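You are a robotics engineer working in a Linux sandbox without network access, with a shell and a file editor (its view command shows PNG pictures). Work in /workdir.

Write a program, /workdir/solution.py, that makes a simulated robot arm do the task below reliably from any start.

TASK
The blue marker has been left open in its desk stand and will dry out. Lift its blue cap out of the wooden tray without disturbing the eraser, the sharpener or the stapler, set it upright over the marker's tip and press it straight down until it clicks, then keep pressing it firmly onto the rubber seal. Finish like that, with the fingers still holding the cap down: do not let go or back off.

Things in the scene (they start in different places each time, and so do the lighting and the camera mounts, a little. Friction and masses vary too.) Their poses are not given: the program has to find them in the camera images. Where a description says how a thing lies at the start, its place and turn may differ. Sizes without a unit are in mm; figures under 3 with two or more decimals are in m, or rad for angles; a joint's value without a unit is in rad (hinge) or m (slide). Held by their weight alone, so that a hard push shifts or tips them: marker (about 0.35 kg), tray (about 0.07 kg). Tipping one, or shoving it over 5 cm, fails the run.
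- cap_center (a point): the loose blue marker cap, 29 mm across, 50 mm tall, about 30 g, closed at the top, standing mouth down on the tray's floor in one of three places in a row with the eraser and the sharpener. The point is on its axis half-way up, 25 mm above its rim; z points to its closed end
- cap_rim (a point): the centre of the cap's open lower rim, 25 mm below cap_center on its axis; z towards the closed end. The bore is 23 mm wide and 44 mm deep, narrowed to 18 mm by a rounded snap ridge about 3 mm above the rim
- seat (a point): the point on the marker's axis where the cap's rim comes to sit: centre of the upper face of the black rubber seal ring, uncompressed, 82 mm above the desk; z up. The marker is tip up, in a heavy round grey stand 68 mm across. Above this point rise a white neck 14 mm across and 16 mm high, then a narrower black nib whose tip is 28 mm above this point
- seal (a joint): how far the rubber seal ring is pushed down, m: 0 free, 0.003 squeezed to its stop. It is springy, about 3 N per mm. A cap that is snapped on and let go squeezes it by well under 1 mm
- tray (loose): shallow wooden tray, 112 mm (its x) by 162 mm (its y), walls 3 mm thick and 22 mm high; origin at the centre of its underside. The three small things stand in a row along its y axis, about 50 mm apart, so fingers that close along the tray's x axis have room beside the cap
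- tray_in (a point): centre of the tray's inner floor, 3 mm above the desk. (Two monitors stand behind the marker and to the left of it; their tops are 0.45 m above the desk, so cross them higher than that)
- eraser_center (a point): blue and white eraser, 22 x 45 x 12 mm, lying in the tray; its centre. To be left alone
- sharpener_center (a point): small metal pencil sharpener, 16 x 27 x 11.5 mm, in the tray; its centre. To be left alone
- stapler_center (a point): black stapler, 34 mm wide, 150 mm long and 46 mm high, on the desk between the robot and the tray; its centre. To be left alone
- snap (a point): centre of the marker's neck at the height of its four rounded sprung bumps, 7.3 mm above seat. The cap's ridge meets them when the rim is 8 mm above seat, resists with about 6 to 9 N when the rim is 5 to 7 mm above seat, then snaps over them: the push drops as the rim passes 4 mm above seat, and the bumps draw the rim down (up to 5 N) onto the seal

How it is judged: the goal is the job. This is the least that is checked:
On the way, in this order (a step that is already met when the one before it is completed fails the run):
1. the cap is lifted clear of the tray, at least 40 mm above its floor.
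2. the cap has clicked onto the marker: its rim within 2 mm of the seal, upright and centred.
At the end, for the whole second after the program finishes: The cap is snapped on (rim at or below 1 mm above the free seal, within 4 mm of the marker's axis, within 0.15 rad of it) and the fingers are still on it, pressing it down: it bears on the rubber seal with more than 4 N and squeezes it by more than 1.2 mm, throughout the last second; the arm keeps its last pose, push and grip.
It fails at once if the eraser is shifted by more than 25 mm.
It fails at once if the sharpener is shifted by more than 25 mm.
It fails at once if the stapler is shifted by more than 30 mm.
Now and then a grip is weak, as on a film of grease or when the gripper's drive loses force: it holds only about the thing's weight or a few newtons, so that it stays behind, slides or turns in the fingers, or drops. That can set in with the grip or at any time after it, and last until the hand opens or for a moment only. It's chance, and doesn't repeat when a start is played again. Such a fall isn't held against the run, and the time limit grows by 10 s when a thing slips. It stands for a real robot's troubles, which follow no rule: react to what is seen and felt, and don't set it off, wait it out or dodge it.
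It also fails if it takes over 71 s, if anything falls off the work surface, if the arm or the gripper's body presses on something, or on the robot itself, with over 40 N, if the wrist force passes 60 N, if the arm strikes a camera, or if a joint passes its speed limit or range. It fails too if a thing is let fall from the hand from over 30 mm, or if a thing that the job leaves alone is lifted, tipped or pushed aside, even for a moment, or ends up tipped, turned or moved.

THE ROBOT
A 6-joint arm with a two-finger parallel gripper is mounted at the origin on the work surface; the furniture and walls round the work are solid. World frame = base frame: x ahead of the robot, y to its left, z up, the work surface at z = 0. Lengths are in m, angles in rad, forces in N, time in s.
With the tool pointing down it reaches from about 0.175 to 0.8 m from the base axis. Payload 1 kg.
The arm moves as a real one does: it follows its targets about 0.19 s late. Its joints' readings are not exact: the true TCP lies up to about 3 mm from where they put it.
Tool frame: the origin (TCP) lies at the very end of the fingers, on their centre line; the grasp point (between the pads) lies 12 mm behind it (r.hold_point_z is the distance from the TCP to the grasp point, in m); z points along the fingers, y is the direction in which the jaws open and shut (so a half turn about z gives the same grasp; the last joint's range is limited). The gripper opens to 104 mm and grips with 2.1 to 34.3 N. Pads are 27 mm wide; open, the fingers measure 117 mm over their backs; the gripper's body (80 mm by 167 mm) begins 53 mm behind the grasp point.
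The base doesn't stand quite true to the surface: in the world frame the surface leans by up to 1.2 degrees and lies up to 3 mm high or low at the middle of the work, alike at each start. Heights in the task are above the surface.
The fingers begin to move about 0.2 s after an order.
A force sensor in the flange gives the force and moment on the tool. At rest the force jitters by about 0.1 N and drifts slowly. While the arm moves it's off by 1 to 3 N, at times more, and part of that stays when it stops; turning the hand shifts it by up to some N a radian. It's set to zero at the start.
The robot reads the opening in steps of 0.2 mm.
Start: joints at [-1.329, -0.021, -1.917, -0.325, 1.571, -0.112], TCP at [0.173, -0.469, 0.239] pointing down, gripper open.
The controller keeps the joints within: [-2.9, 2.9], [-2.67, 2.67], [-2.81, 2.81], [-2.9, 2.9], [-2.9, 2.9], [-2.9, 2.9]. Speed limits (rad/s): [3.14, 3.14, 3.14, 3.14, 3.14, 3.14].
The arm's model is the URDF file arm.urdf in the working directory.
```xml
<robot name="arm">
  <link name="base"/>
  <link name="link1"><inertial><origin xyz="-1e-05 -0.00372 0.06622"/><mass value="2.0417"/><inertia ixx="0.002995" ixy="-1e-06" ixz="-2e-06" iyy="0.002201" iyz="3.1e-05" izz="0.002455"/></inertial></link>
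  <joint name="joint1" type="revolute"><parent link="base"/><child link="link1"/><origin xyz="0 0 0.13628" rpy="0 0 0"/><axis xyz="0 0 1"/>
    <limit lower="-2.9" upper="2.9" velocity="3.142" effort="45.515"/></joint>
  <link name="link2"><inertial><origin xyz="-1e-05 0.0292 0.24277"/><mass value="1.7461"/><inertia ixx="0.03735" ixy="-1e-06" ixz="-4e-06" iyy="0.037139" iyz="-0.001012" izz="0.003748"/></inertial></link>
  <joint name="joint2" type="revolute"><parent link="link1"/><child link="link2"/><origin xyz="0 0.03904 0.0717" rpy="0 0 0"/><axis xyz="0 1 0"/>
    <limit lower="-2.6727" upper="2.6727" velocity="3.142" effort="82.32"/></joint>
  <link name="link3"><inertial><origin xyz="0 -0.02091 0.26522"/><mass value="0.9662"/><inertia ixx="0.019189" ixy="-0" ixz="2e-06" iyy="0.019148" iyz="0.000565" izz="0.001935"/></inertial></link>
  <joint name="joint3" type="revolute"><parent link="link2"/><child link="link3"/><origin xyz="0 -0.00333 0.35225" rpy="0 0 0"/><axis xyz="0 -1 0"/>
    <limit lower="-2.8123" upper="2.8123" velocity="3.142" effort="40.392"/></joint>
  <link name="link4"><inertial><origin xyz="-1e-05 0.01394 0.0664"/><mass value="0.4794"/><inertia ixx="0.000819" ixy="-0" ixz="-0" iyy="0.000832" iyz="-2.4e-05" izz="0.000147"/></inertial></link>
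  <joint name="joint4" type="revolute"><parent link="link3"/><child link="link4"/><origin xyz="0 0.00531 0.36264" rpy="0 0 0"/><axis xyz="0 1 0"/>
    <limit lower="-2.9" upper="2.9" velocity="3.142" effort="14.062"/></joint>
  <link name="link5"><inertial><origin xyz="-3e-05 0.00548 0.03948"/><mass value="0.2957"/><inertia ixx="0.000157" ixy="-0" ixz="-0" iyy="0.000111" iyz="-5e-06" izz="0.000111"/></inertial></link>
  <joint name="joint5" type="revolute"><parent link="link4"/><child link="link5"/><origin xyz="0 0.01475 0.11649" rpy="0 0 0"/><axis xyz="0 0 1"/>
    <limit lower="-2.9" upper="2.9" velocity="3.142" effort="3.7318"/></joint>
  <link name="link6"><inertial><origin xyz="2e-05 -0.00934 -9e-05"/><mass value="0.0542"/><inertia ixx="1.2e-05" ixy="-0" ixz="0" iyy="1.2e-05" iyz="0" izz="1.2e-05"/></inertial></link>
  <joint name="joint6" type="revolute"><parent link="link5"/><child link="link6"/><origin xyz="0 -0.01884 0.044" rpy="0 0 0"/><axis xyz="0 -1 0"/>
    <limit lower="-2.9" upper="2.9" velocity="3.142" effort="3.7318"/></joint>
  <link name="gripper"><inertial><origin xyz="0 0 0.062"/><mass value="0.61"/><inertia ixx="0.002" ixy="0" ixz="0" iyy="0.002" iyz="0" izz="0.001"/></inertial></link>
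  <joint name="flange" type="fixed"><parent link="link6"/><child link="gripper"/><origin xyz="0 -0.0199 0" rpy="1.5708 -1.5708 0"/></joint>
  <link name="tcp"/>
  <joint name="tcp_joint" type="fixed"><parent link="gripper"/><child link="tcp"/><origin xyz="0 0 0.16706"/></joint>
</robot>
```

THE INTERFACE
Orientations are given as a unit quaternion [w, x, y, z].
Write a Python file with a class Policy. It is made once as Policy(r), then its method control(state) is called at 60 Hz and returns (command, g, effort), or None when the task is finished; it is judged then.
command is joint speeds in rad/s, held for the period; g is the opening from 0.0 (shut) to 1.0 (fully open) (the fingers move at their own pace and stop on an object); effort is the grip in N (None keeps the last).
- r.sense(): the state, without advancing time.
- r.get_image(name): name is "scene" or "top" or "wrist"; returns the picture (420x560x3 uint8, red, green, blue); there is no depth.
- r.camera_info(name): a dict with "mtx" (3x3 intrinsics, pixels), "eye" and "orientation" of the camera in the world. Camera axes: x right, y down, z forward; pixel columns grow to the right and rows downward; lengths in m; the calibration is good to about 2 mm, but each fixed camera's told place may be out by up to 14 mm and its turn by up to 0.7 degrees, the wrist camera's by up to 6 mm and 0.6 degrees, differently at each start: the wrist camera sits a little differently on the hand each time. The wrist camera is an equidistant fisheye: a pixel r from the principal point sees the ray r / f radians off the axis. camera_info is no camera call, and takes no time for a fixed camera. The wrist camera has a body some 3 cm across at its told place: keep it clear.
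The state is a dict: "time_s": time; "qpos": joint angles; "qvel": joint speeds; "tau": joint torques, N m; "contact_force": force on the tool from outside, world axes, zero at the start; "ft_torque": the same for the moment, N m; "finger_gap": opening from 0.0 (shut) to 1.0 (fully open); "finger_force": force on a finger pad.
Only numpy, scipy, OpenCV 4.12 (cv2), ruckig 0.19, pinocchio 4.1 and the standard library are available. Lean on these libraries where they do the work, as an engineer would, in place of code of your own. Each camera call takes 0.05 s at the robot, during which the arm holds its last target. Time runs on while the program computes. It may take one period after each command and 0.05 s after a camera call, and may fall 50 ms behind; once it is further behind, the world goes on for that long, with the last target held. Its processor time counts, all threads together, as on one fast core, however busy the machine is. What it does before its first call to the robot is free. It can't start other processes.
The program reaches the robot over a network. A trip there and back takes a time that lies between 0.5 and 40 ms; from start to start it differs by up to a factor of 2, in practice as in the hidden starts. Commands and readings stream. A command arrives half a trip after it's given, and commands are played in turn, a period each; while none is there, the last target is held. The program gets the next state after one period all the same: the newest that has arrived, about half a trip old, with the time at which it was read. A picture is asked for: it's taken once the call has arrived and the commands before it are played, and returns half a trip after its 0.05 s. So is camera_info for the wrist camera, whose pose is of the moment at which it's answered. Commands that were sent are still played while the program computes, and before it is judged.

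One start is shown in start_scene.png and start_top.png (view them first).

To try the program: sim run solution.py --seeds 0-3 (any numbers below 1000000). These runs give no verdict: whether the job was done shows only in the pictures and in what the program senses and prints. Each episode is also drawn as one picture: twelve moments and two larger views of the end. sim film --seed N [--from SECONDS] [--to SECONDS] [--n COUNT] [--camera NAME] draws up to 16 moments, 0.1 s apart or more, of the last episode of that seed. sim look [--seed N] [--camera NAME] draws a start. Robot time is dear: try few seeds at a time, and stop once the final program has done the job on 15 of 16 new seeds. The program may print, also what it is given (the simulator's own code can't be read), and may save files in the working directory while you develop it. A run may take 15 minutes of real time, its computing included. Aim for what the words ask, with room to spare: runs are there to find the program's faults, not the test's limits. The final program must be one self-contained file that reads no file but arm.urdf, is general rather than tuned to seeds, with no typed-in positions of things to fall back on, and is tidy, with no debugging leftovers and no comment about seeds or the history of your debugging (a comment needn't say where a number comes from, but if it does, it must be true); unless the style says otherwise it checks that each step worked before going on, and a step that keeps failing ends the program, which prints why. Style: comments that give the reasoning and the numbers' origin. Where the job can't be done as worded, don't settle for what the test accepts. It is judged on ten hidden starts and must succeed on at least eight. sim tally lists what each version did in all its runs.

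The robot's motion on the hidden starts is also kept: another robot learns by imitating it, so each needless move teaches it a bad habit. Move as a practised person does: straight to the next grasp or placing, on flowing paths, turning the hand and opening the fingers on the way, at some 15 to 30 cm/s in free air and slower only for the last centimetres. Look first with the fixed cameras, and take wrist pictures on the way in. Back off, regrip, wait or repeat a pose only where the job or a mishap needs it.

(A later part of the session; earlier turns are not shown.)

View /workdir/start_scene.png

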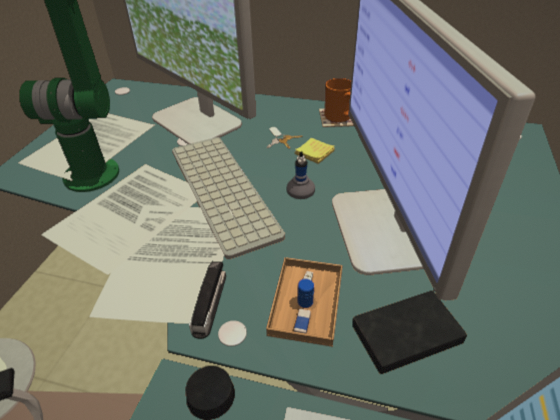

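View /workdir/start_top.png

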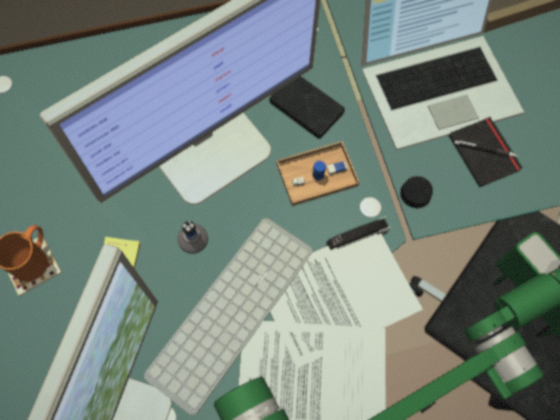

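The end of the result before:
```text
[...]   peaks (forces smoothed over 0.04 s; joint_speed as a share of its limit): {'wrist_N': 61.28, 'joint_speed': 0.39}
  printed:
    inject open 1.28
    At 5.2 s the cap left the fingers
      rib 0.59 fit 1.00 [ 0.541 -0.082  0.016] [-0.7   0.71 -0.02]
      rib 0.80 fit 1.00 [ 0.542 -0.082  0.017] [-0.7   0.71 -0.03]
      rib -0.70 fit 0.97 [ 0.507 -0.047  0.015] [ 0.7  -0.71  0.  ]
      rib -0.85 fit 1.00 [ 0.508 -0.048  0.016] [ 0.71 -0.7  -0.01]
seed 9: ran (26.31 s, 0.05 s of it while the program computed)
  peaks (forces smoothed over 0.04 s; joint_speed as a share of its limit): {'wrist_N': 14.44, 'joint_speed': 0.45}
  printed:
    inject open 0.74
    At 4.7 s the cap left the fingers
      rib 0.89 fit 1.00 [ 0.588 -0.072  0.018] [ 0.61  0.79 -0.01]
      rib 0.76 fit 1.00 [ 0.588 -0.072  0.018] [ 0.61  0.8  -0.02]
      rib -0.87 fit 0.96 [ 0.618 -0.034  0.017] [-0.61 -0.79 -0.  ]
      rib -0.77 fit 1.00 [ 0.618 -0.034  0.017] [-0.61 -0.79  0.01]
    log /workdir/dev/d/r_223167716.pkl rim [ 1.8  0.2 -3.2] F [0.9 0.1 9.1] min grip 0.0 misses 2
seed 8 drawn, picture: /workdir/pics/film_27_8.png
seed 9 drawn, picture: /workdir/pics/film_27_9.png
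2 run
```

```bash
cd /workdir/dev; python show.py d/r_223108023.pkl 8 6 | grep -v fingers; cp /tmp/a.png /tmp/b.png; python show.py d/r_223075937.pkl | tail -12
```

View /workdir/pics/film_27_8.png

View /tmp/b.png

View /tmp/a.png

View /workdir/pics/film_27_9.png

```text
1 1.87 v0.28 cap True 0.99 [ 599.9 -225.3    1.4] [0.  0.1] [ 1.6  1.4  1.2 10.7  7.5] 6
2 2.26 v0.21 cap True 0.96 [ 599.  -226.5    2.2] [-0.   0.3] [0.6 0.8 1.  9.5 5.4] 4
3 2.7 v0.13 cap True 0.96 [ 598.7 -228.2    3.6] [-0.1 -0.1] [0.3 0.6 0.6 7.9 4.5] 6
4 5.01 v0.25 cap True 0.96 [19.8  0.1 19.4] [-28.2   0. ] [ 0.3  0.1  0.5  3.  12.3] 4
4 5.01 v0.25 marker True 0.91 [462.2 107.    3.1] [0.2 0.1] [ 1.   1.8  1.8 11.1 10.1] 4
5 5.29 v0.15 cap True 0.96 [19.9  0.1 19.1] [-28.   0.] [ 0.2  0.1  0.4  2.9 11.8] 7
5 5.29 v0.15 marker True 0.94 [462.1 106.9   3.3] [ 0.1 -0.3] [0.7 0.9 1.3 6.  4.9] 4
6 5.88 v0.06 cap True 1.0 [19.9  0.1 18.9] [-27.9   0. ] [ 0.2  0.1  0.4  2.9 11.4] 4
6 5.88 v0.06 marker True 0.94 [462.4 106.2   2.6] [ 0.  -0.3] [0.5 0.5 1.  4.5 3.9] 8
7 7.16 v0.09 cap True 0.81 [462.7 109.8  93.7] [-3.7  9.2] [ 0.5  0.8  0.7 31.7 21.6] 4
8 7.21 v0.07 cap True 0.96 [463.5 108.5  93.8] [-6.1 13.4] [ 0.4  0.6  0.5 22.7 16.9] 4
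9 7.65 v0.12 cap True 0.87 [463.9 107.8  94. ] [-7.1 15. ] [ 0.3  0.5  0.4 18.1 14.8] 4
10 9.76 v0.00 cap True 0.94 [28.4  0.  14.1] [-41.7  -0. ] [ 0.3  0.1  0.6  3.  16.5] 6
6.09 [458.8 113.  139.4] [0.3 0.4 6.3] rim 34.9 [ 0.3 -1.1 -0.2] gap 28.6 ff 30.0
6.22 [458.7 113.  135.4] [0.5 0.3 6.3] rim 30.9 [ 0.  -0.7  0.4] gap 32.2 ff 0.0
6.36 [458.6 113.  131.4] [0.5 0.2 6.3] rim 26.8 [-0.  -0.6  1. ] gap 33.1 ff 0.0
6.49 [458.6 113.1 127.4] [0.3 0.1 6.2] rim 22.7 [ 0.2 -0.3  0.9] gap 33.3 ff 0.0
6.62 [459.1 112.5 123.9] [-0.1  1.2  6.1] rim nan [-1.1 -1.3  4.7] gap 23.8 ff 27.1
6.76 [468.2 101.2 130.9] [-7.7 12.5 -2.9] rim nan [-1.2 -1.8  7. ] gap 23.8 ff 28.0
6.89 [470.7  89.3 149.7] [ -8.1  16.6 -22.3] rim nan [ 0.2 -0.5 -1.6] gap 39.6 ff 0.0
7.03 [470.7  88.4 161.9] [ -3.3   6.5 -23.4] rim nan [ 0.1 -0.3  0.2] gap 51.2 ff 0.0
7.28 [468.7  90.4 160.5] [ 1.6 -2.5 -2.4] rim nan [ 1.  -0.8  0.2] gap 52.0 ff 0.0
7.41 [458.5 102.5 148.2] [ 11.6 -13.7  12.1] rim nan [ 0.5 -1.5  0.3] gap 52.0 ff 0.0
7.54 [457.  115.8 134.8] [  6.9 -18.9  18.3] rim nan [-0.1 -1.4  0.8] gap 52.0 ff 0.0
7.73 [456.7 122.9 124.4] [ 1.4 -8.4 13.9] rim nan [ 1.3 -0.4 -0.6] gap 52.0 ff 0.0
7.87 [456.7 122.9 120.4] [ 0.6 -2.3  9.4] rim nan [ 0.9 -0.4  0.7] gap 52.0 ff 0.0
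8.00 [456.7 122.9 120.4] [ 0.2 -0.4  3.2] rim nan [ 0.1 -1.4  0.6] gap 52.0 ff 0.0
8.13 [456.7 122.9 120.4] [ 0.3 -0.1  1. ] rim nan [ 0.4 -1.1  0.6] gap 47.2 ff 0.0
8.27 [457.7 121.8 119.7] [-0.7  1.2  1.2] rim 9.4 [-0.2 -1.6  1. ] gap 28.8 ff 30.0
8.40 [457.7 115.2 117.7] [-0.5  7.7  2.5] rim 8.6 [-1.1 -1.1  3.6] gap 28.8 ff 30.0
8.53 [456.7 110.9 115.7] [1.5 9.5 4.1] rim 7.5 [-1.   0.8  5.3] gap 28.8 ff 30.0
8.67 [455.5 111.  113.7] [3.  4.  4.4] rim 4.6 [ 2.9 -0.2  1.9] gap 28.8 ff 30.0
8.80 [455.2 112.5 111.7] [ 2.9 -1.   4.5] rim 1.6 [ 0.2 -1.7  5.9] gap 28.8 ff 30.0
8.93 [455.1 114.  110.3] [ 3.7 -3.2  5.1] rim 0.5 [-0.2 -4.   9.4] gap 28.8 ff 30.0
9.07 [454.8 115.  109.6] [ 5.  -3.   5.7] rim 0.3 [-0.9 -3.9 11.6] gap 28.8 ff 30.0
9.20 [454.1 115.3 109.1] [ 6.2 -2.5  6.1] rim 0.2 [-0.6 -4.3 13. ] gap 28.8 ff 30.0
9.33 [453.3 115.4 109.2] [ 7.2 -2.4  6.1] rim 0.1 [-1.2 -4.6 12.7] gap 28.8 ff 30.0
9.47 [452.4 115.3 109.2] [ 8.2 -2.   6. ] rim 0.1 [-0.7 -5.1 14.1] gap 28.8 ff 30.0
9.60 [451.5 115.1 109.2] [ 8.8 -1.7  6.1] rim 0.2 [ 1.  -4.3 13. ] gap 28.8 ff 30.0
3 2.71 v0.13 cap True 1.0 [ 595.6 -291.5    2.7] [ 0.1 -0.3] [0.2 0.6 0.6 8.2 4.3] 8
4 5.17 v0.24 cap True 0.8 [19.8  0.1 18.6] [-28.   0.] [ 0.3  0.2  0.5  3.  12.3] 4
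4 5.17 v0.24 marker True 0.93 [519.3  92.5   5.5] [-0.3 -0.1] [ 0.8  1.8  1.7 11.   5.9] 8
5 5.49 v0.15 cap True 0.95 [20.   0.1 18.1] [-27.9   0. ] [ 0.2  0.1  0.4  2.9 11.7] 3
5 5.49 v0.15 marker True 0.95 [519.4  91.7   5.3] [-0.1 -0.6] [0.6 0.9 1.2 5.9 4.2] 8
6 6.08 v0.06 cap True 1.0 [20.1  0.  17.9] [-27.9   0. ] [ 0.2  0.1  0.4  2.9 11.2] 4
6 6.08 v0.06 marker True 0.94 [519.5  90.5   4.6] [-0.1 -0.5] [0.5 0.5 0.9 4.5 3.5] 8
7 8.68 v0.02 cap False 0 [20.1  0.  17.8] [-27.9   0. ] [ 0.3  0.1  0.5  2.9 11.2] 5
7 8.68 v0.02 cap False 0 [20.1  0.  17.8] [-27.9   0. ] [  4.4   0.1   7.3   2.9 100.6] 4
8 9.04 v0.02 cap True 0.98 [520.   89.4  94.5] [-1.  -1.3] [ 0.4  0.6  0.5 22.3 15.3] 3
9 9.29 v0.03 cap True 0.98 [520.1  89.2  94.7] [-1.2 -1. ] [ 0.3  0.5  0.4 17.1 11.8] 2
10 11.84 v0.00 cap True 0.91 [19.  -0.5 20.3] [-29.  -0.] [ 0.3  0.1  0.4  3.  19.2] 4
```

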